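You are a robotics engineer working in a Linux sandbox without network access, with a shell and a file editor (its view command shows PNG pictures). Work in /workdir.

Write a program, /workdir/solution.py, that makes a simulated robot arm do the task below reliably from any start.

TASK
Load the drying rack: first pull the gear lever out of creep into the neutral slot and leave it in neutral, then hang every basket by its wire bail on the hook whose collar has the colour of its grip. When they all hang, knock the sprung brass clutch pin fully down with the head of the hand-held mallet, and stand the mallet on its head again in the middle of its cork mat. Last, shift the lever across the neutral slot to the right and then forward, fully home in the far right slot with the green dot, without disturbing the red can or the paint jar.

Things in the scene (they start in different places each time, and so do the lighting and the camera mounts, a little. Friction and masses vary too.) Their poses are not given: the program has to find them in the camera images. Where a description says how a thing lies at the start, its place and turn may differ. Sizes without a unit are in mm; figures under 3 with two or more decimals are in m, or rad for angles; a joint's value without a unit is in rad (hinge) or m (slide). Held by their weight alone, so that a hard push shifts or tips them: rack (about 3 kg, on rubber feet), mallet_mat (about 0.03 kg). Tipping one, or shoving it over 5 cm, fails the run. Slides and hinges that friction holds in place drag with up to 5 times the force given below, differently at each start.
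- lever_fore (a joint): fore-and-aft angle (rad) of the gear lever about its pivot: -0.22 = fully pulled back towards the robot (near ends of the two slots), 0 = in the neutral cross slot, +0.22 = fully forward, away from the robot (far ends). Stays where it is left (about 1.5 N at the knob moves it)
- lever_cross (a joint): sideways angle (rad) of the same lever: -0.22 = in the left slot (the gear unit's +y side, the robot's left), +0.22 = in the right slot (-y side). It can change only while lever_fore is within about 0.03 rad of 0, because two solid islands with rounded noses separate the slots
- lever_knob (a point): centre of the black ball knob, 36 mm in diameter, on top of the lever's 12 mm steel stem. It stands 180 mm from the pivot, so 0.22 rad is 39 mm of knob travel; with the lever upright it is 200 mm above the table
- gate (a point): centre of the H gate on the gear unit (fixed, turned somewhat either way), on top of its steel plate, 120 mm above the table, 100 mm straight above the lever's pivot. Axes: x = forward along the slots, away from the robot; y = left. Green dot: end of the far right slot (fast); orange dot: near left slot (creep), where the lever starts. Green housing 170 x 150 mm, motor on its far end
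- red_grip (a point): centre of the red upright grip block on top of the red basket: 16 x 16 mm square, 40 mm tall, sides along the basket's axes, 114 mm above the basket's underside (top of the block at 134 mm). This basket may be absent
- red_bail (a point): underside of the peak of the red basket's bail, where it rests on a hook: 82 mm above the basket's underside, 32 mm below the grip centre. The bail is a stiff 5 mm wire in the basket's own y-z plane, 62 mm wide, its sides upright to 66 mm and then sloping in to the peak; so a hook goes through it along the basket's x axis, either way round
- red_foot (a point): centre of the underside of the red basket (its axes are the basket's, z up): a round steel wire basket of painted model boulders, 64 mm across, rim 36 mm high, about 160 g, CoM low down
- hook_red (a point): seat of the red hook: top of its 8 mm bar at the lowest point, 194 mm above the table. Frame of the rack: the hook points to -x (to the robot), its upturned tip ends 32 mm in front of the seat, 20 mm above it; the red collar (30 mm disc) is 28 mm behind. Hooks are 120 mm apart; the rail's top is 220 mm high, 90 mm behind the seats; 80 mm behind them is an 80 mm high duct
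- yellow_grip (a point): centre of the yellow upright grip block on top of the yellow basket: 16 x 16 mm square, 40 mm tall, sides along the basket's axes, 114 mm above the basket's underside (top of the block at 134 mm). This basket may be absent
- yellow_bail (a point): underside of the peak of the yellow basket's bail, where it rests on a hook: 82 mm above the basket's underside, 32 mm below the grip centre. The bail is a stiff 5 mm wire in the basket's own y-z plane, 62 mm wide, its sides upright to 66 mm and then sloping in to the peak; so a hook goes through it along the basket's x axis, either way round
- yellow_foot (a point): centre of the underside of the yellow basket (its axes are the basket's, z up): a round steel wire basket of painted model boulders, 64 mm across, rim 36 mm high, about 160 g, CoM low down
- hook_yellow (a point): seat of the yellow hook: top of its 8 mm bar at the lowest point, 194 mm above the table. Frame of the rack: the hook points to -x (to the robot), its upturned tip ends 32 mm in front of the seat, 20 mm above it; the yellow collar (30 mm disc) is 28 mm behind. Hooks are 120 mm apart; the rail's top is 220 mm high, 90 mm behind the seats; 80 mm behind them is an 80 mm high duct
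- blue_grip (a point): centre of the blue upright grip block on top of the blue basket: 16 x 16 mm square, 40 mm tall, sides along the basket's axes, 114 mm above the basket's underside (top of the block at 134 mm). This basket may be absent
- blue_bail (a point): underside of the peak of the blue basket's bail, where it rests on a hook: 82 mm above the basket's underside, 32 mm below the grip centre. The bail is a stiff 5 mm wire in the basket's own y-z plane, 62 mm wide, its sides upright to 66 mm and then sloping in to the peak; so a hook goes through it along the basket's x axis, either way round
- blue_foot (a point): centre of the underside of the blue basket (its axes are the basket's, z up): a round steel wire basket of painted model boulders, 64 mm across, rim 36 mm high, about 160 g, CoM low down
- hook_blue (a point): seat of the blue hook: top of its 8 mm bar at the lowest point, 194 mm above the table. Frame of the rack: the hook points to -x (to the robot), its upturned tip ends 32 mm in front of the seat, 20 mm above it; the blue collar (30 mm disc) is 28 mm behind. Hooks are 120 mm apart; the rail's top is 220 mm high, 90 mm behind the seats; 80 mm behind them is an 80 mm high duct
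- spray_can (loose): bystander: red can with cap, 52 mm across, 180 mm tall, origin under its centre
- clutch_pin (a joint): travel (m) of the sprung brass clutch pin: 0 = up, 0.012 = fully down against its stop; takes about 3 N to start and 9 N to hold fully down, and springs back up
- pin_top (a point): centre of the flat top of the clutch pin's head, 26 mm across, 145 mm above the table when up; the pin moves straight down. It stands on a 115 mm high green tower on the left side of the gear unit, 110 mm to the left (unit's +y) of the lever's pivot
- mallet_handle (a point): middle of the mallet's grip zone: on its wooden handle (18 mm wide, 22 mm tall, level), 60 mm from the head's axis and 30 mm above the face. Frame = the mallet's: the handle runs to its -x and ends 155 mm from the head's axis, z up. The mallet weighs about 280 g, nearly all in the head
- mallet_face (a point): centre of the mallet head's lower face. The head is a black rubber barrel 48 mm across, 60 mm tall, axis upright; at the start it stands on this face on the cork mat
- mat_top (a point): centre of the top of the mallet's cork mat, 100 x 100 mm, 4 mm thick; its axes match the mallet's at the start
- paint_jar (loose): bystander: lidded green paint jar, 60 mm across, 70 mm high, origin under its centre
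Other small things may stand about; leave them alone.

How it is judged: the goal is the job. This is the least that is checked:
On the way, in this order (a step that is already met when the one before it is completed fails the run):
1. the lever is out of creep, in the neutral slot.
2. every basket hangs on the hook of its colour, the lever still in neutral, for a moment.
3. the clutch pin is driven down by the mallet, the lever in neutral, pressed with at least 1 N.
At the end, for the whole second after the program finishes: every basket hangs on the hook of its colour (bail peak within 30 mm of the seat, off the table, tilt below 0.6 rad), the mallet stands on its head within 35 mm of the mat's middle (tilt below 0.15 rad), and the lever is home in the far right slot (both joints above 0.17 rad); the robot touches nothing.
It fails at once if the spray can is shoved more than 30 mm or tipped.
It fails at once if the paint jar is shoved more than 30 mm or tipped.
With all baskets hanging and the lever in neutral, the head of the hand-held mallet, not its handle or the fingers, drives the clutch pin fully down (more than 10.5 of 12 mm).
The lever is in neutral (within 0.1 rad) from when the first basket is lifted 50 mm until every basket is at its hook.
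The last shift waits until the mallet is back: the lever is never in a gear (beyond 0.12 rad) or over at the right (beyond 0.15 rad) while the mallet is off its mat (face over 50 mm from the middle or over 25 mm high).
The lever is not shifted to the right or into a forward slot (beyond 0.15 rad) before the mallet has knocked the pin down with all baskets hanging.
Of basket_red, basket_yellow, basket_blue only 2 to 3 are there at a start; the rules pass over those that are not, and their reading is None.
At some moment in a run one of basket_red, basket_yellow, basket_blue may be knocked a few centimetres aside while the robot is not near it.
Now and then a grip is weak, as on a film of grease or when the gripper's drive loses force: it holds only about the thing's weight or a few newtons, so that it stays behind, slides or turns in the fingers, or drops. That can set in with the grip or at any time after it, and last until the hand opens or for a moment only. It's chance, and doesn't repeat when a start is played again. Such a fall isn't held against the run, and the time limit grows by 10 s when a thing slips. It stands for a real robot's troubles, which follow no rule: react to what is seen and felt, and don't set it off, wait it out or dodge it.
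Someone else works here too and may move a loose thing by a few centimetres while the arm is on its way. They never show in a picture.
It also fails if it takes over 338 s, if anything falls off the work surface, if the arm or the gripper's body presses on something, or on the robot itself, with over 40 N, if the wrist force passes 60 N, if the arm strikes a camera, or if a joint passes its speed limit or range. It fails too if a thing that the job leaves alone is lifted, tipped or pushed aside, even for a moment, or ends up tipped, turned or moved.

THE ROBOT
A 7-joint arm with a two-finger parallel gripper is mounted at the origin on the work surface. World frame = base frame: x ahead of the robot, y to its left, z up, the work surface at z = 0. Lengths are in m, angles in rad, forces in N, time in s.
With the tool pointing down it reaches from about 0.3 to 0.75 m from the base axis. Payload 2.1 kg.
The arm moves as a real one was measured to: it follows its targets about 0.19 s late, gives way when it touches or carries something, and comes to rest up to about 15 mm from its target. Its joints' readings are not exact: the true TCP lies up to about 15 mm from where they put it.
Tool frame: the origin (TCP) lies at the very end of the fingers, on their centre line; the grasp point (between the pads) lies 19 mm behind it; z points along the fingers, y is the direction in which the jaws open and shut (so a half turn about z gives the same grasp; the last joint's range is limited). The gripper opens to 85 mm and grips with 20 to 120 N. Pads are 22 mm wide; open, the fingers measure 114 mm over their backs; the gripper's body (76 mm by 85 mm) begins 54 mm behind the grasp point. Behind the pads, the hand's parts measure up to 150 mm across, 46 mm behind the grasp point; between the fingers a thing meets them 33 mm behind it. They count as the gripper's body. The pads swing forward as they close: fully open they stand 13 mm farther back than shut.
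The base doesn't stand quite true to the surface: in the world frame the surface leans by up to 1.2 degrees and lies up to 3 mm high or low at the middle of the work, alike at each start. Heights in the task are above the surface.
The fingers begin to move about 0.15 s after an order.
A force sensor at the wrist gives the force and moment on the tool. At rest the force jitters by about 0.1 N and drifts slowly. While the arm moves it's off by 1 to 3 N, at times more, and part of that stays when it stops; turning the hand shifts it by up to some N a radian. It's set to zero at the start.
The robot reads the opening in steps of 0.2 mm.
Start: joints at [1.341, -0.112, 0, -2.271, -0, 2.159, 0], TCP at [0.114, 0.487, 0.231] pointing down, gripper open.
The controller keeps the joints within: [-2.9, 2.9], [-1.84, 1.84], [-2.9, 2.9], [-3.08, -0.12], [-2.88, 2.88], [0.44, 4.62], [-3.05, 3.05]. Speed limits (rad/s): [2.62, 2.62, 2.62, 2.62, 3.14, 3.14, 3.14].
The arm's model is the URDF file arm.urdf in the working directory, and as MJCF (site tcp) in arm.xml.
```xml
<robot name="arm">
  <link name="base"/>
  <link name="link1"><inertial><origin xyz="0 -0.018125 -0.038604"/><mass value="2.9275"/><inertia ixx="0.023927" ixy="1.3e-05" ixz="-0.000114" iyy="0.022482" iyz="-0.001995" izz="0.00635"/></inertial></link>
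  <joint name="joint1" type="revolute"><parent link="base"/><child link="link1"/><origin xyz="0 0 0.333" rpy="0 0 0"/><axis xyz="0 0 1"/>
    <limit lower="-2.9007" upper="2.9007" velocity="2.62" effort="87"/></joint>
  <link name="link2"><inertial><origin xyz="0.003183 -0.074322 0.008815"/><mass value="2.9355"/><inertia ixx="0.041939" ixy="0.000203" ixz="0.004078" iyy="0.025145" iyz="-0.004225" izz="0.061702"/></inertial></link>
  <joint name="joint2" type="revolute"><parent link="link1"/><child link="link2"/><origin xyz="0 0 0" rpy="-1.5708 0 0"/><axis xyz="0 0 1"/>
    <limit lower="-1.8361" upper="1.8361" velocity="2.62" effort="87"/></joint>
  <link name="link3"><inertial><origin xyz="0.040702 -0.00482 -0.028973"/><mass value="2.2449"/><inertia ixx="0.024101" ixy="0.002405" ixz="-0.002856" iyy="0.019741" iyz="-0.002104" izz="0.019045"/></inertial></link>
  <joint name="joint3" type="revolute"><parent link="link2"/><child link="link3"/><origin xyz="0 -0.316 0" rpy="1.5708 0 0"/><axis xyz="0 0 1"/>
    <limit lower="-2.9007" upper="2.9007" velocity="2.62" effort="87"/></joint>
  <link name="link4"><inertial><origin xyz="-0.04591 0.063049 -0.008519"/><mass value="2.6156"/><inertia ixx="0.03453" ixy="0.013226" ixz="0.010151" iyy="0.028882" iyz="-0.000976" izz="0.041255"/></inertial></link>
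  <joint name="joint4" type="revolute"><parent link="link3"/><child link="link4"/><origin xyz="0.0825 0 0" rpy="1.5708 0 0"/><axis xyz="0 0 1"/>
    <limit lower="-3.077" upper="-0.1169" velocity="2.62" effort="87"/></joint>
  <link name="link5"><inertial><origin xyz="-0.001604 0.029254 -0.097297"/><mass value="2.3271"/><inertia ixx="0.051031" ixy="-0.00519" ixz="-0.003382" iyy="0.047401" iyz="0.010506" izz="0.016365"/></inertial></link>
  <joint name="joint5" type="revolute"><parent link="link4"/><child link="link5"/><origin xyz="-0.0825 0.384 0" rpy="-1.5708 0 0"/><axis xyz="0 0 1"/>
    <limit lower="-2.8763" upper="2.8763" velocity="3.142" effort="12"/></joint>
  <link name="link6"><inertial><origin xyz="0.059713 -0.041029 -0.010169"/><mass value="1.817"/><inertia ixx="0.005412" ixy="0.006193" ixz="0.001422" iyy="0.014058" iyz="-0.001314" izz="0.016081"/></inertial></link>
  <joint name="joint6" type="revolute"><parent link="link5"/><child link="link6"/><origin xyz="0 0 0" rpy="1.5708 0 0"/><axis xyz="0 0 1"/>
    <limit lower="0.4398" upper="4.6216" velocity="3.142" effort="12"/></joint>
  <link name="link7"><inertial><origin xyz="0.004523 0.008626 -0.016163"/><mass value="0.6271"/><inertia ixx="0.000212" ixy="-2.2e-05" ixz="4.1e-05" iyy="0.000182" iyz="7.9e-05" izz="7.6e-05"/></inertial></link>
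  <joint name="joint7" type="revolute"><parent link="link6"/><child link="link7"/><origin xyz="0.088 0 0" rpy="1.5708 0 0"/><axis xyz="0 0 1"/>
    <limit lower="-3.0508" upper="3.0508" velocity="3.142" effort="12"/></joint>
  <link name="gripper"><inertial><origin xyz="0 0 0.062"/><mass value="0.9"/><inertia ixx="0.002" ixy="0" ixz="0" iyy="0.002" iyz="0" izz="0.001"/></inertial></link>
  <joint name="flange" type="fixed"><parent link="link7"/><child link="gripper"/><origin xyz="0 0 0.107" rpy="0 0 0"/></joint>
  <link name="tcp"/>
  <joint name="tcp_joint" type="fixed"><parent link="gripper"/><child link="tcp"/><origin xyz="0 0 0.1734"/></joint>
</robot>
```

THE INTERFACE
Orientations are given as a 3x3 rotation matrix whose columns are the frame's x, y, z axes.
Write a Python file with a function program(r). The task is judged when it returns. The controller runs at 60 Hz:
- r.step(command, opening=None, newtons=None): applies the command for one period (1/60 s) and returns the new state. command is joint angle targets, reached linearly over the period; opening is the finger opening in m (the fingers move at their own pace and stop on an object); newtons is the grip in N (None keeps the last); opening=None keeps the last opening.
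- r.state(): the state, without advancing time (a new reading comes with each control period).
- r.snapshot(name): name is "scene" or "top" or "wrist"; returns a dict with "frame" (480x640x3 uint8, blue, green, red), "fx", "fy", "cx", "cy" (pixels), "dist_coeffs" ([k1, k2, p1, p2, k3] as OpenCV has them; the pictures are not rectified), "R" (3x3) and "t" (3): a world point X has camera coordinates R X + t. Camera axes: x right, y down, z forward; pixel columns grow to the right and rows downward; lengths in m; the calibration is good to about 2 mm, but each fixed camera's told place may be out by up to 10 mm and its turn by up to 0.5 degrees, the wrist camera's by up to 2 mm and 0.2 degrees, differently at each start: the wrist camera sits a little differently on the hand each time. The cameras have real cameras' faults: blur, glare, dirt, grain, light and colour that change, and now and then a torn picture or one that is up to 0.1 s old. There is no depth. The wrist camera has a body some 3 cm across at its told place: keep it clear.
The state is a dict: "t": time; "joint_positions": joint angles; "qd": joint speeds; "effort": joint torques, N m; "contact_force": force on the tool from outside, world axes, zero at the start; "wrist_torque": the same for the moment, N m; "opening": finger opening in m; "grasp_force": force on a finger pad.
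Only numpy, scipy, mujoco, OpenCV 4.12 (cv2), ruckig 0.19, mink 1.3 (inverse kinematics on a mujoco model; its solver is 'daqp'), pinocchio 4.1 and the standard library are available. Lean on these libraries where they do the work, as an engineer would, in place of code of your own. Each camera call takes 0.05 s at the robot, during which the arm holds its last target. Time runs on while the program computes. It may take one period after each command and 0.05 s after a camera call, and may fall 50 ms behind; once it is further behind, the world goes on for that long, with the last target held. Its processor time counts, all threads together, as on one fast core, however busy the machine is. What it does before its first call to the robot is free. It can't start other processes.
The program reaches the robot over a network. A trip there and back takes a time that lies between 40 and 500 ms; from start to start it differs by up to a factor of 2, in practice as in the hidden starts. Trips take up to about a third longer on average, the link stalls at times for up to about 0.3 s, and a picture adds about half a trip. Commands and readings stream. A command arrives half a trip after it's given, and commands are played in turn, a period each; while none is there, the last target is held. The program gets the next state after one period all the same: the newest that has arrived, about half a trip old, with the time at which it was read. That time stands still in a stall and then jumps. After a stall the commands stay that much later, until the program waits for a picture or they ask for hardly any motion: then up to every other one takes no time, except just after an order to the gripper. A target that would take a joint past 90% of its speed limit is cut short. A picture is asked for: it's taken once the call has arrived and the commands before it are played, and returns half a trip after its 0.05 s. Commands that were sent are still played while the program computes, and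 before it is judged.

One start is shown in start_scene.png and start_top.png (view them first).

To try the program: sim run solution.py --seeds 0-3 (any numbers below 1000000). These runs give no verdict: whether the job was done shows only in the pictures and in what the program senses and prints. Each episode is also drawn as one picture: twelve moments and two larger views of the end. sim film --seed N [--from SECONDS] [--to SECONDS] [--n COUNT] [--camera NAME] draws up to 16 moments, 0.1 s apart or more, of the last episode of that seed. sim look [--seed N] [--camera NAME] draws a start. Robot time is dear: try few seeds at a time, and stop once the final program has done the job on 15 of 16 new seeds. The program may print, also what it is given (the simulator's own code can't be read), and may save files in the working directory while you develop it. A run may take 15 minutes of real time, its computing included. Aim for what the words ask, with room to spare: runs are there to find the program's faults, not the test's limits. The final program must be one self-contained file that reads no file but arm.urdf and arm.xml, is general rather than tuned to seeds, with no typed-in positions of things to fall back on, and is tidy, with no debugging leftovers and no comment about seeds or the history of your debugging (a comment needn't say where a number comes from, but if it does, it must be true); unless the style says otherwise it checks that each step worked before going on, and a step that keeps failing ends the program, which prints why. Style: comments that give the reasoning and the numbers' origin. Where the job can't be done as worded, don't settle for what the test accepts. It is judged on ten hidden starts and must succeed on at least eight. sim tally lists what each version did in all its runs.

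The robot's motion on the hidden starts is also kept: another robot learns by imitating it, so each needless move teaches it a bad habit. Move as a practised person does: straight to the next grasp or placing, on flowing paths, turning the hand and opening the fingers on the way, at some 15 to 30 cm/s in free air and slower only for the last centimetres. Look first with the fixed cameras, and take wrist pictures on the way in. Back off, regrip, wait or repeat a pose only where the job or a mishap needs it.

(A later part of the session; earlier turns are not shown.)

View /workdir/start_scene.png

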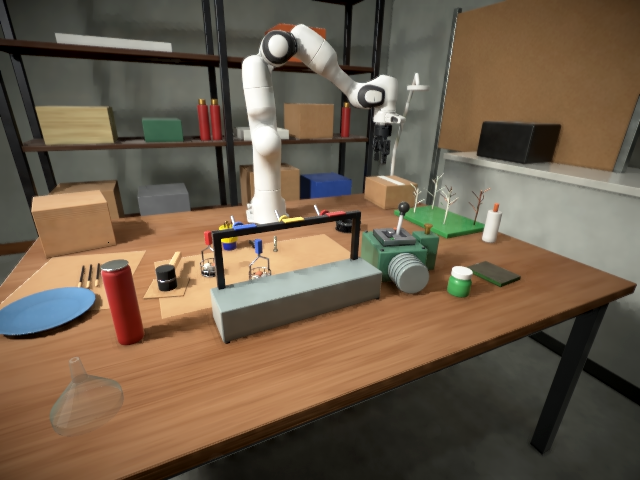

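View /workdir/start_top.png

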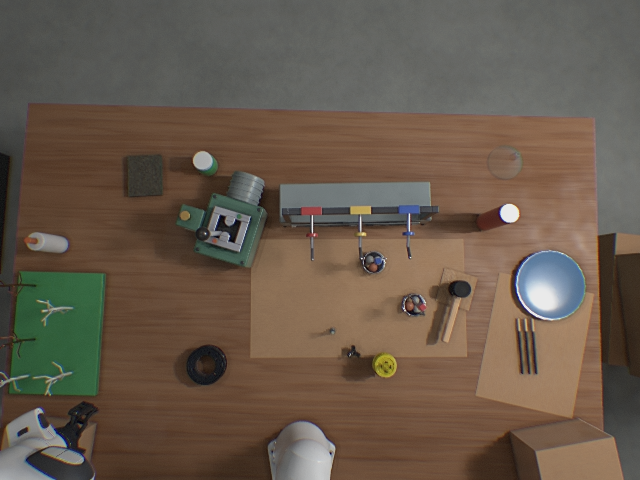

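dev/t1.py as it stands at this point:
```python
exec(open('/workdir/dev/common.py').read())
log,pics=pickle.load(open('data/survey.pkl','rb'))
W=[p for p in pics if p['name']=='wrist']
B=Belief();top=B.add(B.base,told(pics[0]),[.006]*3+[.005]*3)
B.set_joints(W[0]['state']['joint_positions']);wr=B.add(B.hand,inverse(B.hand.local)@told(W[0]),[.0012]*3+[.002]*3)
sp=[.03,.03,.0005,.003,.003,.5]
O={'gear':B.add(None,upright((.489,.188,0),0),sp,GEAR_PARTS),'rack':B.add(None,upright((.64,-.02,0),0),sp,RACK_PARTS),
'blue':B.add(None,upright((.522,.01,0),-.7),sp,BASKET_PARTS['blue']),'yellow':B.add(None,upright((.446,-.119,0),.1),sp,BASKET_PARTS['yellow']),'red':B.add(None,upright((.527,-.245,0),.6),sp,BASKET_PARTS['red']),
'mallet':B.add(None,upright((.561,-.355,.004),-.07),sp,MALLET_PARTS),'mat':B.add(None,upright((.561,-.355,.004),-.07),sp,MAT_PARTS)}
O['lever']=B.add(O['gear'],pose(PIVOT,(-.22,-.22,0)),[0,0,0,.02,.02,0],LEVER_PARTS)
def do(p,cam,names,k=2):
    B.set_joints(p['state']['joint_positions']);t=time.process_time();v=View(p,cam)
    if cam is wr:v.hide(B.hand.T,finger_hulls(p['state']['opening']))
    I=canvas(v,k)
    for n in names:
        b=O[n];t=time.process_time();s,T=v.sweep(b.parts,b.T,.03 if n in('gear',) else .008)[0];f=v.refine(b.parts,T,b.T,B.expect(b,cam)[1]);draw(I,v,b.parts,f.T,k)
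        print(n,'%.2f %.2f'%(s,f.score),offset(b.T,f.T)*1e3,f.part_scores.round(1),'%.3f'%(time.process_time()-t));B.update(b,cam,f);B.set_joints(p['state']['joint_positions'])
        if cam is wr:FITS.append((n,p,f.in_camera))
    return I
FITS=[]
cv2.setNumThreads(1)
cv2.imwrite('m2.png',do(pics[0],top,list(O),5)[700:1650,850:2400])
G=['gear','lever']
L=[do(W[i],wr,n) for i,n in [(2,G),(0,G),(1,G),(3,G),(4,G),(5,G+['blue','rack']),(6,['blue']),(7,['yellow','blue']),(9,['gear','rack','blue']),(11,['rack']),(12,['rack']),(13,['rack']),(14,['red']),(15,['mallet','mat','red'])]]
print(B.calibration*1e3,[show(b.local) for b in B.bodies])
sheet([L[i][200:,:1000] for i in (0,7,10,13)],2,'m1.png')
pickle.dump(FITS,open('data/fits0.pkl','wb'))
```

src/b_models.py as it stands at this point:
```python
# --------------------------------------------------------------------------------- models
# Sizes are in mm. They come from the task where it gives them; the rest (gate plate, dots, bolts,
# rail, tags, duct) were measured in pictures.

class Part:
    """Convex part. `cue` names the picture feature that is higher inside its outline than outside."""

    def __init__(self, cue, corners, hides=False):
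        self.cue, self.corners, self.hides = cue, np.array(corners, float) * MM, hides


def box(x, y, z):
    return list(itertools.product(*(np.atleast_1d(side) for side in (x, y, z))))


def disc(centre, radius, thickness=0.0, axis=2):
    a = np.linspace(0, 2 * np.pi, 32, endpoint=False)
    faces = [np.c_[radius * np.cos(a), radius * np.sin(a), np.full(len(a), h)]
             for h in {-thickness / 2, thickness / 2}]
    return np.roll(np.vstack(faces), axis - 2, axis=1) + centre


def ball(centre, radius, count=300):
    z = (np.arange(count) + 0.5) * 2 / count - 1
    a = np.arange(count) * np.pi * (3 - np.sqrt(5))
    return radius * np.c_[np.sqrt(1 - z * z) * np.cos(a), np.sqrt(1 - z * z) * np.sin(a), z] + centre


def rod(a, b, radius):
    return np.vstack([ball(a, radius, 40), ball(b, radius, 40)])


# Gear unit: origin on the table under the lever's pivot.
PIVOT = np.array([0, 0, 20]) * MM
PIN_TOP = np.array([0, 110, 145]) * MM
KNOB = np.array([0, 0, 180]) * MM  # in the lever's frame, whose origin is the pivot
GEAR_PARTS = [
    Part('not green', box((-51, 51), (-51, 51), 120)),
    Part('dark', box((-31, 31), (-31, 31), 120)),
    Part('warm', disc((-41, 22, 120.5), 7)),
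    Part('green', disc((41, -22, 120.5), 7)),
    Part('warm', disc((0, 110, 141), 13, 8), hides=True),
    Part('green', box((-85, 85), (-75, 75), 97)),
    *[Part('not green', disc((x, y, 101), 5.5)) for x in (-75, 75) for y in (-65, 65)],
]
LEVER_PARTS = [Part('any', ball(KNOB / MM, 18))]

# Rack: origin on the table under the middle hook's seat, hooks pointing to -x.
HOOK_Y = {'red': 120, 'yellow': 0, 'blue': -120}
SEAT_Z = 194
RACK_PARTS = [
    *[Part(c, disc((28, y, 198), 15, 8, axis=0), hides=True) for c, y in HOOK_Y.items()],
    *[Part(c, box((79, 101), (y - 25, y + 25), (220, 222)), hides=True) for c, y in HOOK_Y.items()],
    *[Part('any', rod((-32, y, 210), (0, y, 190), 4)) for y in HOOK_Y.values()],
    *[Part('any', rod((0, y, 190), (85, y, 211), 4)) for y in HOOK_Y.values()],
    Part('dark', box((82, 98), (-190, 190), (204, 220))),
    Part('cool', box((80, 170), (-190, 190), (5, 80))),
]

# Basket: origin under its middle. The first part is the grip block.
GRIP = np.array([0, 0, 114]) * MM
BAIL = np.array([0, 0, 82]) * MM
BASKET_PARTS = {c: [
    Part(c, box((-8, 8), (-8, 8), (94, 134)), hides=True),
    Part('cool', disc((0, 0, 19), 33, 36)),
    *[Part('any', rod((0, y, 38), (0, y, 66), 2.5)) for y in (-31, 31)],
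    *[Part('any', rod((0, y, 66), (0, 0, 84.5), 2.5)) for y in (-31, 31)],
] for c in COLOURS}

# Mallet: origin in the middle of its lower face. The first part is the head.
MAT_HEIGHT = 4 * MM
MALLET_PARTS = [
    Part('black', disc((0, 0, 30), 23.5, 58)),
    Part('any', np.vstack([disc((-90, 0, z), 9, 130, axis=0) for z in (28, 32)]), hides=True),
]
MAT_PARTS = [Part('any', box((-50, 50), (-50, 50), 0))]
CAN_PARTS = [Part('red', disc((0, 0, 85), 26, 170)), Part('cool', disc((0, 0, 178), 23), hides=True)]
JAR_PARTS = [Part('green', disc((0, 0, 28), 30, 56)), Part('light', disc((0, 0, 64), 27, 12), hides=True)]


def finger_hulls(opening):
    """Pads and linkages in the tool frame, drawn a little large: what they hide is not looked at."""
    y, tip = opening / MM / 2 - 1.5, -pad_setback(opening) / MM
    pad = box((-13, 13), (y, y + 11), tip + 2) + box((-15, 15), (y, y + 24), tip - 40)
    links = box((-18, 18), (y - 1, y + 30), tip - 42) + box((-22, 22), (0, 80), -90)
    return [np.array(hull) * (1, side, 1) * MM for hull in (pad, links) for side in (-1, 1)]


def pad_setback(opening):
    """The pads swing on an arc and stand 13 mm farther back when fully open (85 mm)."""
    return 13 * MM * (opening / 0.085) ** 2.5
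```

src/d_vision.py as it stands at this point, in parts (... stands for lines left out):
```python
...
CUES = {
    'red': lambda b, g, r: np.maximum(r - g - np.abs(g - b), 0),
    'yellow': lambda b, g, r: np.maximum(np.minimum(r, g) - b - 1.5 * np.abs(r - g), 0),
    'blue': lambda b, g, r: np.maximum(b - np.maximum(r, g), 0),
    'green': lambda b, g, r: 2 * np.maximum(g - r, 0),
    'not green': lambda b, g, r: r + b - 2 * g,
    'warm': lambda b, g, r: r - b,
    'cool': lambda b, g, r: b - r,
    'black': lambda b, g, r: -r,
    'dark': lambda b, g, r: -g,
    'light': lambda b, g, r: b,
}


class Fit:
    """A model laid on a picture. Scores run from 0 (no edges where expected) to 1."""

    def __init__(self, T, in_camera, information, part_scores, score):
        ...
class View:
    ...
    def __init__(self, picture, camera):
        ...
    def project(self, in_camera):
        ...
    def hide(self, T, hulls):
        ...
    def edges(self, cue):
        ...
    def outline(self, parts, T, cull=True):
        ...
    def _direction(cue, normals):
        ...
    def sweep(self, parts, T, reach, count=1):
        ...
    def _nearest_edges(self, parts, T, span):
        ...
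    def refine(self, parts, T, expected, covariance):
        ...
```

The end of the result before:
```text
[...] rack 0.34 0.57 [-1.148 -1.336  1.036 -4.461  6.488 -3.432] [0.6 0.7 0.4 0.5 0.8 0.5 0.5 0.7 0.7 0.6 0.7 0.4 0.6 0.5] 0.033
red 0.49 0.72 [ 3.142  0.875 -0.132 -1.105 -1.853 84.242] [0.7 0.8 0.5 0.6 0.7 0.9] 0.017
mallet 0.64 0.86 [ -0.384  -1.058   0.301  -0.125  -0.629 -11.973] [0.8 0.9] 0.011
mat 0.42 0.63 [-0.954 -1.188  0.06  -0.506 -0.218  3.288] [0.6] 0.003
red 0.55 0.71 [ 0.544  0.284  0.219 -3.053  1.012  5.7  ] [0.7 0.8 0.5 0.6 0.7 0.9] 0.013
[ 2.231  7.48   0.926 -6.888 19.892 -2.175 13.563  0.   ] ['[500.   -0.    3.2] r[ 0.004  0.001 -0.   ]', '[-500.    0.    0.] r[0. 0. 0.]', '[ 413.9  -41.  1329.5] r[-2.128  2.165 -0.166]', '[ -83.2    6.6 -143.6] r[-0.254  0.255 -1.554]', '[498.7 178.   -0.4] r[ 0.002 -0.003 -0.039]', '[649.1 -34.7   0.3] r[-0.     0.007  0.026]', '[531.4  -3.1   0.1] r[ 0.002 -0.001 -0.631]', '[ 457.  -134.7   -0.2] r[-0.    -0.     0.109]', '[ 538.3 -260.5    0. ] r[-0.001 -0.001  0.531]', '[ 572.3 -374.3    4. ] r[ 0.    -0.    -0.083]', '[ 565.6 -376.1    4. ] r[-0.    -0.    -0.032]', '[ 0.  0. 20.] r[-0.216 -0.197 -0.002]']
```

```bash
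cd /workdir; cat > dev/shape.py <<'E'
exec(open('/workdir/dev/common.py').read())
from scipy.optimize import least_squares
F=pickle.load(open(sys.argv[1],'rb'))
cam=Body(None,np.eye(4),None)
def mk(p):
    v=View(p,cam);B=Belief();B.set_joints(p['state']['joint_positions']);v.hide(inverse(told(p))@B.hand.T,finger_hulls(p['state']['opening']));return v
for name,parts,groups in(('gear',GEAR_PARTS,[[i] for i in range(len(GEAR_PARTS))]),('rack',RACK_PARTS,[[0,1,2],[3,4,5],[6,7,8],[9,10,11],[12],[13]]),('red',BASKET_PARTS['red'],[[i] for i in range(len(BASKET_PARTS['red']))]),('blue',BASKET_PARTS['blue'],[[i] for i in range(len(BASKET_PARTS['red']))]),('mallet',MALLET_PARTS,[[0],[1]])):
    V=[(mk(p),T) for n,p,T in F if n==name][:25]
    for g in groups:
        org={i:parts[i].corners.copy() for i in g};x=np.zeros(7)
        def warp(i,P,x):
            c=org[i].mean(0);h=np.maximum(np.abs(org[i]-c).max(0),.003);u=(P-c)/h;return P+x[:3]*MM+u*x[3:6]*MM+u[:,:1]*[0,0,x[6]*MM]
        for span in(6,4,3,2):
            E=[(i,v,T,v._nearest_edges(parts,T,span)) for v,T in V for i in g]
            def f(y):
                r=[y/4]
                for i,v,T,e in E:
                    if not e: continue
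                    m=e[4]==i;r.append(((v.project(apply(T,warp(i,e[0][m],y-x)))-e[1][m])*e[2][m]).sum(1)*e[3][m])
                return np.concatenate(r)
            s=least_squares(f,x,loss='cauchy');x=s.x
            for i in g:parts[i].corners=warp(i,org[i],x)
        print(name,g,'shift',x[:3].round(1),'grow',x[3:6].round(1),'shear',x[6].round(1),len(s.fun))
E
python dev/shape.py data/fits0.pkl; python -c "
import cv2;I=cv2.imread('m1.png');cv2.imwrite('m1.png',cv2.resize(I,None,fx=.75,fy=.75,interpolation=cv2.INTER_AREA))"
```

View /workdir/m1.png

```text
gear [0] shift [0.2 0.1 0.3] grow [-0.4 -0.4  0. ] shear 0.1 232
gear [1] shift [-0.6 -0.1  0.3] grow [0.1 0.1 0. ] shear -0.2 180
gear [2] shift [ 0.1 -0.8  1.1] grow [-0.9 -0.7  0.5] shear 0.5 89
gear [3] shift [-0.3  0.6  1.2] grow [-0.6 -0.6  0.4] shear 0.1 63
gear [4] shift [-0.   0.9  0.5] grow [-0.7 -0.5 -1.5] shear 0.4 96
gear [5] shift [-0.1 -0.3 -1. ] grow [-0.4 -0.8  0.3] shear 0.2 272
gear [6] shift [-0.1  1.6  1.7] grow [-0.6 -0.4  1.6] shear 1.0 74
gear [7] shift [-0.1 -2.   1.1] grow [-0.7 -0.6  0.8] shear 1.0 74
gear [8] shift [-0.4  1.4  1.8] grow [-1.3 -1.   1. ] shear 0.4 47
gear [9] shift [ 0.1 -1.9  0.5] grow [-1.1 -1.   0.1] shear 0.2 67
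rack [0, 1, 2] shift [-0.6 -0.1  4.8] grow [ 0.1 -0.4 -0.2] shear -1.2 118
rack [3, 4, 5] shift [-5.2 -0.1  4.5] grow [-0.6 -0.4  0.7] shear -0.4 49
rack [6, 7, 8] shift [-0.7  0.   1.2] grow [-0.8 -0.  -1.2] shear -1.2 131
rack [9, 10, 11] shift [-0.1  0.1 10.2] grow [ 0.1 -2.4  4.1] shear -1.8 117
rack [12] shift [-1.6  0.   0.3] grow [ 0.9 -0.  -0.7] shear -1.1 31
rack [13] shift [ 2.  -1.1  4.2] grow [ 1.5 -0.1  2.3] shear 2.7 128
red [0] shift [-0.7  0.6  1.1] grow [-0.7 -0.9 -0.7] shear -0.1 50
red [1] shift [0.3 0.  0.1] grow [-0.7 -1.1 -0.6] shear -1.0 62
red [2] shift [ 0.4 -1.7  0. ] grow [-0.4 -7.3  0.8] shear -0.0 35
red [3] shift [ 6.7  0.8 -1.1] grow [ 1.1 -1.3 -1. ] shear -2.5 30
red [4] shift [-0.1 -0.7  0.7] grow [-0.   0.3  0.5] shear -1.4 31
red [5] shift [-0.4  1.1 -0.3] grow [-1.2  0.2 -0.2] shear -0.4 39
blue [0] shift [-1.5 -0.   1.6] grow [-1.5 -0.8 -0.5] shear 0.2 78
blue [1] shift [ 0.2  0.4 -0.4] grow [-1.3 -0.5 -1.3] shear 1.4 100
blue [2] shift [ 3.5 -0.  -2.1] grow [ 4.3 -0.2 -0.9] shear -9.7 55
blue [3] shift [-0.7  5.8 -0.2] grow [-1.8 -5.7 -0.3] shear 0.9 41
blue [4] shift [-8.4 -2.1  2.5] grow [-8.9 -1.7 -1.3] shear -1.3 73
blue [5] shift [-0.5  0.5 -0.6] grow [-0.1 -0.2  0.6] shear -0.2 56
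mallet [0] shift [-0.4 -0.2 -0.2] grow [0.3 0.3 0.2] shear 0.2 13
mallet [1] shift [-0.5  0.  -0.1] grow [0.3 0.9 1.3] shear 1.2 39
```

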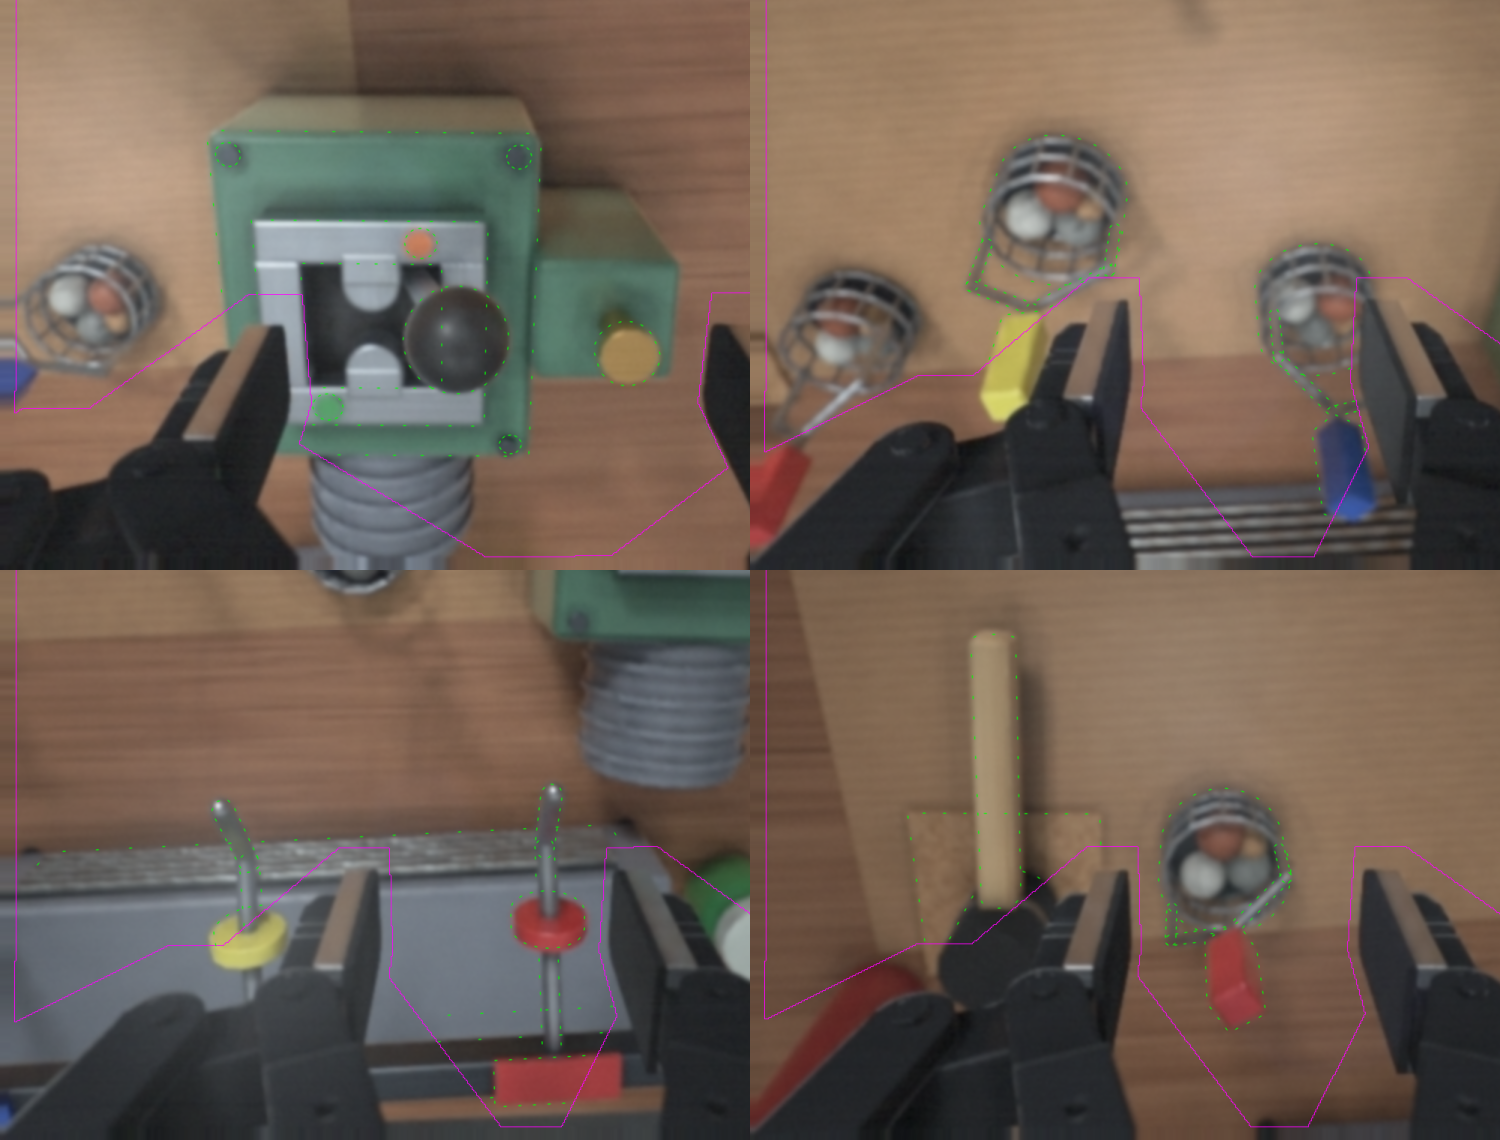

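```bash
cd /workdir; python - <<'E'
import re
f='src/b_models.py';s=open(f).read()
s=s.replace("(-41, 22, 120.5), 7","(-41, 22, 121), 6.5").replace("(41, -22, 120.5), 7","(41, -22, 121), 6.5").replace("(x, y, 101), 5.5)) for x in (-75, 75) for y in (-65, 65)","(x, y, 101), 5)) for x in (-75, 75) for y in (-64, 64)").replace("(0, 110, 141), 13, 8","(0, 110, 142), 13, 6").replace("(-75, 75), 97)","(-75, 75), 96)")
s=s.replace("(28, y, 198)","(28, y, 200)").replace("disc((0, 0, 19), 33, 36)","disc((0, 0, 19), 32.5, 36)")
s=s.replace("""JAR_PARTS = [Part('green', disc((0, 0, 28), 30, 56)), Part('light', disc((0, 0, 64), 27, 12), hides=True)]\n""","")
s=s.replace("[Part('red', disc((0, 0, 85), 26, 170)), Part('cool', disc((0, 0, 178), 23), hides=True)]","[Part('cool', disc((0, 0, 178), 24), hides=True), Part('dark', disc((0, 0, 85), 26, 170))]")
s=s.replace("""opening / MM / 2 - 1.5,""","""opening / MM / 2 - 1,""").replace("box((-13, 13), (y, y + 11), tip + 2) + box((-15, 15), (y, y + 24), tip - 40)","box((-11, 11), (y, y + 9), tip - 2) + box((-13, 13), (y, y + 17), tip - 40)").replace("box((-18, 18), (y - 1, y + 30), tip - 42) + box((-22, 22), (0, 80), -90)","box((-18, 18), (y, y + 32), tip - 48) + box((-20, 20), (8, 62), -95)")
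open(f,'w').write(s)
f='src/d_vision.py';s=open(f).read()
s=s.replace("    'light': lambda b, g, r: b,\n","")
s=s.rstrip('\n')+'''

    def best_places(self, parts, guesses, reach, count, each=1):
        """The best `count` poses that a sweep from each guess finds."""
        found = [place for T in guesses for place in self.sweep(parts, T, reach, each)]
        return [T for _, T in sorted(found, key=lambda place: -place[0])[:count]]

    def search(self, parts, guesses, turns, covariance, expected=None):
        """Try each rough place with each turn, and fit the likeliest few."""
        starts = self.best_places(parts, [T @ turn for T in guesses for turn in turns], 7 * MM, 3)
        fits = [self.refine(parts, T, T if expected is None else expected, covariance) for T in starts]
        return max(fits, key=lambda fit: fit.score)


def yaws(limit, count):
    return [upright((0, 0, 0), yaw) for yaw in np.linspace(-limit, limit, count)]


def distinct(poses, gap):
    kept = []
    for T in poses:
        if all(np.linalg.norm((T - other)[:3, 3]) > gap for other in kept):
            kept.append(T)
    return kept


# A thing that stands on the surface is free in x, y and yaw only.
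STANDING = np.array([0.03, 0.03, 0.5 * MM, 0.003, 0.003, 0.5])
STANDING_COVARIANCE = np.diag(STANDING ** 2)


def scan(view, parts, turns, count, height=0.0):
    """Rough places of a model anywhere in the arm's reach, in strips so that the perspective holds."""
    strips = [pose((0.53, y, height)) @ turn for y in (-0.3, 0, 0.3) for turn in turns]
    return distinct(view.best_places(parts, strips, 0.25, 3 * count, count), 0.02)[:count]


def survey_gear(view):
    return view.search(GEAR_PARTS, scan(view, GEAR_PARTS[:2], yaws(0.4, 5), 2), yaws(0.6, 13), STANDING_COVARIANCE)


def survey_rack(view):
    strips = [pose((0.6, 0, 0)) @ turn for turn in yaws(0.6, 21)]
    return view.search(RACK_PARTS, view.best_places(RACK_PARTS[3:6], strips, 0.25, 2), yaws(0.03, 3), STANDING_COVARIANCE)


def survey_can(view):
    return view.search(CAN_PARTS, scan(view, CAN_PARTS[:1], [np.eye(4)], 10), [np.eye(4)], STANDING_COVARIANCE)


def survey_mallet(view):
    head = MALLET_PARTS[:1]
    heads = view.best_places(head, scan(view, head, [np.eye(4)], 8, MAT_HEIGHT), 0.01, 2)
    return view.search(MALLET_PARTS, heads, yaws(0.8, 27), STANDING_COVARIANCE)


def survey_baskets(view):
    """Upright baskets by colour: round grey tubs with a coloured block above their middle."""
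    tub = BASKET_PARTS['red'][1:2]
    found = {}
    for T in scan(view, tub, [np.eye(4)], 6):
        round_fit = view.refine(tub, T, T, STANDING_COVARIANCE)
        if round_fit.score < 0.6:
            continue
        u, v = view.project(apply(round_fit.in_camera, [GRIP + 0.018 * UP]))[0]
        patch = [cv2.getRectSubPix(channel, (5, 5), (u, v)) for channel in view.channels]
        purity = {c: np.percentile(CUES[c](*patch), 75) / np.max(patch) for c in COLOURS}
        colour = max(COLOURS, key=purity.get)
        if purity[colour] < 0.08:
            continue
        fit = view.search(BASKET_PARTS[colour], [round_fit.T], yaws(1.4, 11), STANDING_COVARIANCE)
        if colour not in found or fit.score > found[colour].score:
            found[colour] = fit
    return found


'''
open(f,'w').write(s)
E
cat > dev/t2.py <<'E'
exec(open('/workdir/dev/common.py').read())
cv2.setNumThreads(1)
p=pickle.load(open('data/still_465369.pkl','rb'))[0]
L={}
for s in range(80):
    p['frame']=cv2.imread(f'looks/top_{s}.png');t=time.process_time();v=View(p,Body(None,shifted(told(p),(0,0,-.015)),None))
    g,r,c,m,b=survey_gear(v),survey_rack(v),survey_can(v),survey_mallet(v),survey_baskets(v);t=time.process_time()-t
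    f=lambda x:'%.2f(%d %d %.1f)'%(x.score,*(x.T[:2,3]*100),yaw_of(x.T))
    print(s,'%.1f'%t,f(g),f(r),'%.2f'%c.score,f(m),' '.join('%s%.2f(%d %d %.1f)'%(k[0],x.score,*(inverse(r.T)@x.T)[:2,3]*100,yaw_of(x.T)) for k,x in b.items()))
    I=canvas(v,2)
    for P,x in [(GEAR_PARTS,g),(RACK_PARTS,r),(CAN_PARTS,c),(MALLET_PARTS,m)]+[(BASKET_PARTS[k],x) for k,x in b.items()]:draw(I,v,P,x.T,2)
    cv2.putText(I,str(s)+' '+' '.join(b),(300,740),0,1,(255,255,255),2);L[s]=I[300:760,280:1060]
pickle.dump(L,open('/tmp/L.pkl','wb'))
E
python dev/t2.py
```

```text
0 0.4 0.85(39 33 0.4) 0.72(58 -5 0.1) 0.91 0.95(48 -28 -0.0) b0.74(-2 -10 -0.6) y0.77(-12 -6 0.4) r0.69(-8 4 -1.0)
1 0.4 0.85(46 18 0.0) 0.70(62 -1 0.1) 0.80 0.96(55 -35 -0.0) b0.78(-11 3 -0.6) y0.77(-19 -9 1.1) r0.81(-12 -21 0.5)
2 0.4 0.76(36 37 -0.1) 0.66(60 -4 -0.1) 0.92 0.93(45 -38 -0.1) b0.78(-4 -10 0.1) y0.63(-18 6 0.4) r0.65(-25 -18 0.2)
3 0.4 0.83(40 32 -0.0) 0.74(54 -2 0.1) 0.84 0.96(50 -50 0.0) y0.81(-1 5 0.5) r0.75(-12 -32 1.2)
4 0.4 0.80(47 35 0.1) 0.70(50 -10 -0.1) 0.87 0.95(41 -30 0.1) y0.66(-8 -5 0.9) b0.68(0 8 0.4)
5 0.4 0.89(41 34 -0.1) 0.72(57 4 0.1) 0.92 0.95(41 -42 -0.0) y0.78(-15 5 0.1) b0.80(-1 -11 -0.3) r0.83(-4 -40 0.8)
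6 0.4 0.78(42 37 -0.0) 0.69(48 -6 0.1) 0.89 0.90(42 -47 -0.1) y0.69(-9 -1 1.1) b0.69(0 20 -0.3) r0.72(-12 -26 0.6)
7 0.4 0.85(42 36 0.3) 0.73(62 -4 0.0) 0.89 0.97(47 -47 -0.3) y0.66(-20 5 -0.6) b0.77(-7 -14 -0.4) r0.76(-22 -21 1.1)
8 0.4 0.83(51 33 -0.1) 0.70(48 -6 -0.0) 0.92 0.94(44 -45 -0.1) r0.69(-7 -4 -0.5) b0.71(-7 4 -0.7) y0.73(-2 -24 1.3)
9 0.4 0.79(53 33 0.3) 0.68(49 -10 -0.1) 0.85 0.92(44 -31 0.1) b0.71(-8 18 0.7) r0.66(0 -3 0.3)
10 0.4 0.83(50 19 -0.0) 0.73(66 -7 -0.1) 0.91 0.95(51 -41 0.1) b0.71(-23 8 1.0) r0.78(-15 -10 -0.0) y0.74(-9 -22 -0.8)
11 0.4 0.79(48 18 -0.5) 0.66(49 -17 -0.4) 0.75 0.90(41 -34 -0.1) b0.64(-10 12 -0.6) y0.77(-4 5 0.3)
12 0.4 0.87(50 29 -0.2) 0.70(67 -3 -0.1) 0.85 0.94(57 -27 0.1) r0.72(-25 6 0.0) b0.76(-28 -15 0.8)
13 0.4 0.73(37 35 -0.1) 0.68(58 5 -0.0) 0.82 0.90(52 -47 -0.1) r0.65(-4 -18 0.4) y0.63(-15 -13 -0.5)
14 0.4 0.81(39 38 0.2) 0.75(64 1 0.4) 0.88 0.95(45 -27 0.1) b0.65(-14 -1 -1.0) y0.76(-13 -16 0.3)
15 0.4 0.84(57 21 -0.0) 0.72(54 -10 -0.3) 0.91 0.96(49 -45 -0.3) b0.76(-14 -13 0.5) r0.73(-3 1 0.6)
16 0.3 0.76(53 22 -0.0) 0.68(56 -10 0.0) 0.85 0.94(57 -39 0.2) r0.79(-6 18 -0.6) y0.73(-15 -23 -0.0)
17 0.4 0.88(54 23 0.0) 0.75(61 -15 -0.2) 0.90 0.90(50 -45 0.0) b0.79(-7 -15 -1.0) r0.75(-22 17 0.8) y0.77(-23 -10 -0.4)
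18 0.4 0.82(47 35 0.4) 0.73(62 -9 -0.1) 0.87 0.89(58 -37 0.2) b0.73(-17 -10 1.4) y0.79(-21 22 0.6) r0.79(-26 -27 0.5)
19 0.4 0.81(47 39 0.2) 0.67(62 -11 -0.2) 0.92 0.95(57 -30 -0.0) r0.71(-9 -7 -1.2) b0.73(-23 15 -0.6) y0.65(-26 -16 1.2)
20 0.4 0.83(51 30 0.3) 0.77(61 0 0.1) 0.89 0.92(59 -34 0.1) b0.67(-16 -17 -1.5) r0.72(-8 -2 -0.3)
21 0.4 0.86(51 34 -0.2) 0.71(49 -2 -0.1) 0.81 0.93(45 -45 -0.2) b0.72(-2 -1 0.1) r0.70(-3 18 -1.0) y0.79(6 -31 -0.8)
22 0.4 0.84(41 30 0.3) 0.73(63 -12 0.2) 0.68 0.97(45 -50 -0.1) y0.69(-11 -4 1.2) b0.71(-16 7 -0.4) r0.73(-3 29 -0.0)
23 0.4 0.85(42 36 -0.0) 0.65(54 -9 -0.2) 0.87 0.92(50 -34 0.1) r0.65(-11 -8 -1.0) y0.79(-3 3 0.1)
24 0.4 0.83(41 34 -0.1) 0.69(61 -12 -0.1) 0.93 0.94(56 -36 0.1) b0.78(-15 19 0.2) r0.80(-19 -10 -1.2) y0.71(-26 -20 1.1)
25 0.4 0.75(43 20 0.2) 0.62(66 -12 -0.0) 0.85 0.95(61 -32 0.1) b0.78(-19 8 -0.5) r0.73(-20 -7 -0.8) y0.67(-28 -12 1.2)
26 0.4 0.84(44 26 0.0) 0.75(61 -1 0.2) 0.91 0.96(53 -31 0.1) r0.70(-13 -3 0.1) b0.75(-3 11 0.8)
27 0.4 0.85(57 28 -0.0) 0.71(67 -1 0.1) 0.93 0.95(51 -47 0.1) b0.81(-14 12 0.7) y0.71(-22 -14 -0.6) r0.79(-31 -33 0.1)
28 0.4 0.79(53 32 0.4) 0.63(57 -8 -0.3) 0.89 0.95(44 -36 0.1) b0.69(-8 -18 1.1) y0.73(-18 15 0.4) r0.44(-22 51 1.8)
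29 0.4 0.81(38 22 -0.1) 0.74(63 -12 -0.1) 0.91 0.93(42 -49 -0.1) r0.74(-8 5 0.7) y0.70(-23 14 -0.1) b0.71(-22 -11 1.2)
30 0.4 0.85(43 27 -0.1) 0.74(61 -13 -0.0) 0.86 0.95(45 -44 -0.2) b0.77(-7 15 0.5) r0.64(-8 -4 -1.1)
31 0.4 0.80(50 34 0.0) 0.69(57 -5 0.1) 0.88 0.93(41 -39 -0.1) b0.63(-16 -1 -0.0) y0.68(-5 7 -0.2) r0.62(-19 -19 0.8)
32 0.4 0.81(45 29 0.2) 0.72(52 0 0.0) 0.87 0.91(49 -43 -0.0) b0.72(-10 13 0.6) y0.67(-12 -16 1.6)
33 0.4 0.84(37 27 -0.0) 0.73(66 -15 -0.2) 0.90 0.96(48 -43 -0.1) b0.75(-18 14 -0.6) r0.72(-17 0 -1.4)
34 0.4 0.78(58 30 0.1) 0.65(59 -9 -0.2) 0.94 0.95(51 -29 0.1) y0.63(-13 6 -0.6) b0.72(-17 -16 1.3)
35 0.4 0.84(38 17 0.2) 0.73(58 0 0.2) 0.92 0.93(48 -48 0.0) r0.74(-13 -18 -0.3) b0.73(-9 -27 -0.5)
36 0.4 0.85(50 31 0.3) 0.77(58 -6 0.1) 0.90 0.94(44 -46 -0.1) b0.76(-18 27 0.8) r0.76(-11 -20 0.5) y0.74(-25 -12 -0.2)
37 0.4 0.86(35 24 -0.2) 0.75(64 -1 0.3) 0.83 0.97(59 -33 0.2) r0.77(-17 -14 -0.6) b0.72(-20 1 0.3) y0.81(-11 13 0.6)
38 0.4 0.84(44 16 0.0) 0.74(55 -17 -0.3) 0.61 0.95(49 -51 -0.1) b0.76(-15 14 0.4) r0.76(-12 -26 1.2) y0.53(-23 42 -0.3)
39 0.4 0.84(44 40 0.1) 0.66(62 -2 0.1) 0.89 0.95(53 -41 0.1) b0.78(-24 -31 -0.8) y0.57(-8 5 0.7) r0.64(-14 -11 -0.2)
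40 0.4 0.85(40 31 0.1) 0.69(49 3 -0.0) 0.88 0.94(50 -47 0.1) b0.76(-8 -42 -0.7) y0.71(-3 4 0.5) r0.81(-15 -28 -1.0)
41 0.4 0.87(57 16 -0.0) 0.73(56 -14 -0.1) 0.87 0.94(50 -42 0.1) y0.71(-4 -4 -1.0) r0.72(-11 -13 1.4)
42 0.4 0.85(48 38 0.2) 0.72(63 -13 -0.2) 0.88 0.94(50 -42 -0.1) b0.82(-22 6 -0.3) y0.79(-15 24 -0.3) r0.72(-11 -18 1.3)
43 0.4 0.86(52 34 0.1) 0.74(62 -4 0.3) 0.92 0.95(41 -45 -0.2) y0.75(-13 -9 0.4) r0.78(-14 17 -0.5) b0.82(-22 -22 0.5)
44 0.4 0.81(46 38 0.1) 0.73(54 2 0.1) 0.91 0.92(44 -39 0.1) b0.79(-6 -4 0.4) r0.76(-5 -23 -0.1) y0.70(-11 8 0.1)
45 0.3 0.85(50 22 -0.0) 0.73(50 -8 -0.0) 0.90 0.91(53 -47 -0.0) b0.69(-9 0 0.8) y0.75(-12 -28 0.3)
46 0.3 0.82(61 27 0.2) 0.73(54 -6 0.1) 0.91 0.95(56 -43 -0.1) b0.79(-2 4 0.3) r0.77(-8 -23 -0.8)
47 0.4 0.83(43 22 0.1) 0.68(68 -5 -0.1) 0.87 0.93(47 -47 -0.0) y0.81(-19 7 0.3) b0.76(-18 -13 -1.0) r0.70(-8 -19 -1.2)
48 0.4 0.84(45 25 0.1) 0.72(59 -16 -0.1) 0.90 0.92(42 -44 -0.1) r0.81(-11 10 -0.4) b0.71(-8 -3 -1.2)
49 0.3 0.83(54 26 0.2) 0.74(65 -1 0.3) 0.89 0.95(45 -42 -0.2) r0.72(-12 11 0.3) b0.77(-16 -31 -0.9)
50 0.4 0.83(47 35 0.2) 0.73(50 -15 0.1) 0.93 0.94(54 -45 0.1) b0.79(-6 8 -0.2) y0.75(1 14 0.7) r0.79(-11 -12 -0.5)
51 0.4 0.81(37 33 0.2) 0.63(62 -9 -0.0) 0.91 0.86(48 -43 -0.1) b0.71(-5 -16 -0.7) r0.76(-18 2 -0.1) y0.69(-19 -9 -1.3)
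52 0.4 0.84(39 37 0.1) 0.72(59 -3 0.0) 0.94 0.95(44 -47 -0.1) b0.79(-19 -28 0.6) r0.77(-17 -8 -0.6) y0.70(-19 10 -0.4)
53 0.4 0.87(53 36 0.0) 0.77(66 -2 0.1) 0.90 0.95(62 -26 0.2) y0.68(-13 -8 0.6) b0.75(-26 -16 -0.8) r0.80(-25 22 0.5)
54 0.4 0.88(54 31 -0.2) 0.72(50 -14 0.1) 0.90 0.94(43 -37 -0.1) r0.78(-6 14 -0.4) y0.80(-5 -1 0.5) b0.73(10 -15 0.1)
55 0.3 0.81(43 21 0.2) 0.70(67 0 -0.1) 0.90 0.96(54 -44 -0.0) b0.67(-11 -14 -1.3) r0.75(-28 -36 0.8)
56 0.4 0.85(56 21 -0.1) 0.71(63 -10 -0.0) 0.88 0.96(49 -40 -0.1) r0.75(-19 6 0.6) b0.74(-9 -2 0.4) y0.70(-23 -13 -1.2)
57 0.3 0.84(48 16 0.1) 0.74(55 -18 -0.2) 0.92 0.94(50 -42 0.1) r0.69(-9 7 1.0) y0.72(-4 15 -0.7) b0.77(-18 -17 0.6)
58 0.3 0.84(36 12 -0.4) 0.72(64 0 -0.1) 0.84 0.96(44 -42 0.0) r0.82(-13 -24 -0.6) b0.76(-21 -33 -0.7)
59 0.3 0.81(38 28 0.2) 0.69(58 -3 0.0) 0.77 0.92(46 -48 -0.4) y0.72(-14 13 -0.4) r0.68(-14 -16 1.2) b0.75(-21 -28 -0.8)
60 0.3 0.78(49 28 0.2) 0.69(67 -6 0.0) 0.87 0.94(47 -44 -0.3) b0.65(-17 -3 -1.1) r0.71(-30 -18 1.1)
61 0.3 0.84(55 25 0.0) 0.70(53 -8 0.1) 0.90 0.94(42 -40 -0.1) b0.69(-12 2 0.5) y0.75(0 5 0.7) r0.69(-8 -18 -1.0)
62 0.3 0.83(46 26 0.2) 0.66(51 -3 -0.1) 0.93 0.93(57 -37 0.2) b0.72(-7 7 -0.2) y0.74(-3 -29 0.1) r0.72(1 -9 -0.0)
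63 0.3 0.86(48 34 -0.1) 0.76(56 -11 -0.2) 0.93 0.91(50 -30 -0.0) b0.81(-15 4 0.5) y0.79(-19 -13 -0.8) r0.52(8 -32 -0.7)
64 0.3 0.89(54 32 0.3) 0.72(58 -4 0.1) 0.92 0.95(52 -44 0.1) b0.72(0 -1 -0.9) r0.81(-23 -24 -0.8)
65 0.3 0.73(46 34 0.1) 0.71(59 -5 -0.0) 0.79 0.84(47 -33 -0.0) b0.72(-7 -17 1.1) y0.67(-15 2 0.1) r0.68(-14 19 0.5)
66 0.3 0.82(38 30 0.2) 0.73(55 -8 -0.0) 0.87 0.96(47 -35 0.1) r0.71(-5 7 0.4) y0.72(-17 -12 -1.3) b0.75(0 -17 -0.9)
67 0.3 0.82(37 32 0.0) 0.70(56 1 0.2) 0.85 0.94(52 -30 -0.0) y0.69(-14 -18 1.3) b0.70(-2 7 -0.1)
68 0.3 0.80(40 34 0.4) 0.72(59 -4 0.2) 0.85 0.89(42 -44 0.0) r0.68(-11 -18 -1.1) y0.74(-11 -3 0.1) b0.73(-10 11 -0.6)
69 0.3 0.67(52 33 -0.1) 0.65(53 -15 0.0) 0.78 0.85(50 -42 -0.0) b0.65(-10 -2 -1.3) r0.68(0 13 1.2) y0.66(-3 -8 0.2)
70 0.3 0.88(39 20 -0.2) 0.75(65 0 0.4) 0.90 0.96(45 -35 -0.1) y0.76(-17 12 -0.6) r0.74(-15 -1 -0.6)
71 0.3 0.81(34 24 -0.1) 0.73(56 -16 -0.0) 0.88 0.96(51 -36 0.2) b0.73(-15 5 -0.3) y0.78(-2 9 0.3)
72 0.4 0.73(37 35 0.1) 0.70(61 -5 -0.1) 0.85 0.84(43 -49 -0.1) b0.72(-11 13 -0.1) y0.58(-17 -11 0.1) r0.57(-22 -30 1.0)
73 0.3 0.78(55 22 -0.3) 0.70(63 -12 0.1) 0.88 0.95(56 -33 0.1) r0.79(-11 11 0.6) b0.70(-10 -8 -0.7) y0.75(-32 -13 -0.4)
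74 0.3 0.82(55 26 0.2) 0.72(51 -8 0.1) 0.88 0.93(41 -41 0.2) b0.70(-13 -15 1.0) r0.70(-8 -7 0.8)
75 0.4 0.81(52 31 0.4) 0.67(62 -13 0.1) 0.88 0.93(52 -30 0.1) b0.72(-18 22 1.0) y0.72(-10 13 0.9) r0.72(-23 -5 -1.3)
76 0.4 0.73(42 32 0.3) 0.73(51 -4 0.1) 0.82 0.91(58 -40 -0.1) b0.72(-9 20 1.1) y0.65(-9 -13 -0.9) r0.72(-5 -24 -0.3)
77 0.4 0.80(49 33 -0.1) 0.68(55 -11 -0.2) 0.90 0.97(43 -36 -0.2) y0.82(-10 -4 -0.3) b0.75(-4 2 -0.6) r0.75(1 -8 -0.1)
78 0.4 0.87(48 32 -0.0) 0.77(61 -10 0.1) 0.90 0.94(53 -47 -0.2) r0.79(-17 25 0.5) b0.76(-4 -24 -0.3)
79 0.4 0.85(54 27 0.0) 0.72(54 -1 -0.1) 0.92 0.94(56 -38 0.3) b0.75(-13 -27 -0.8) r0.74(-4 -21 1.0) y0.74(-19 16 0.7)
```

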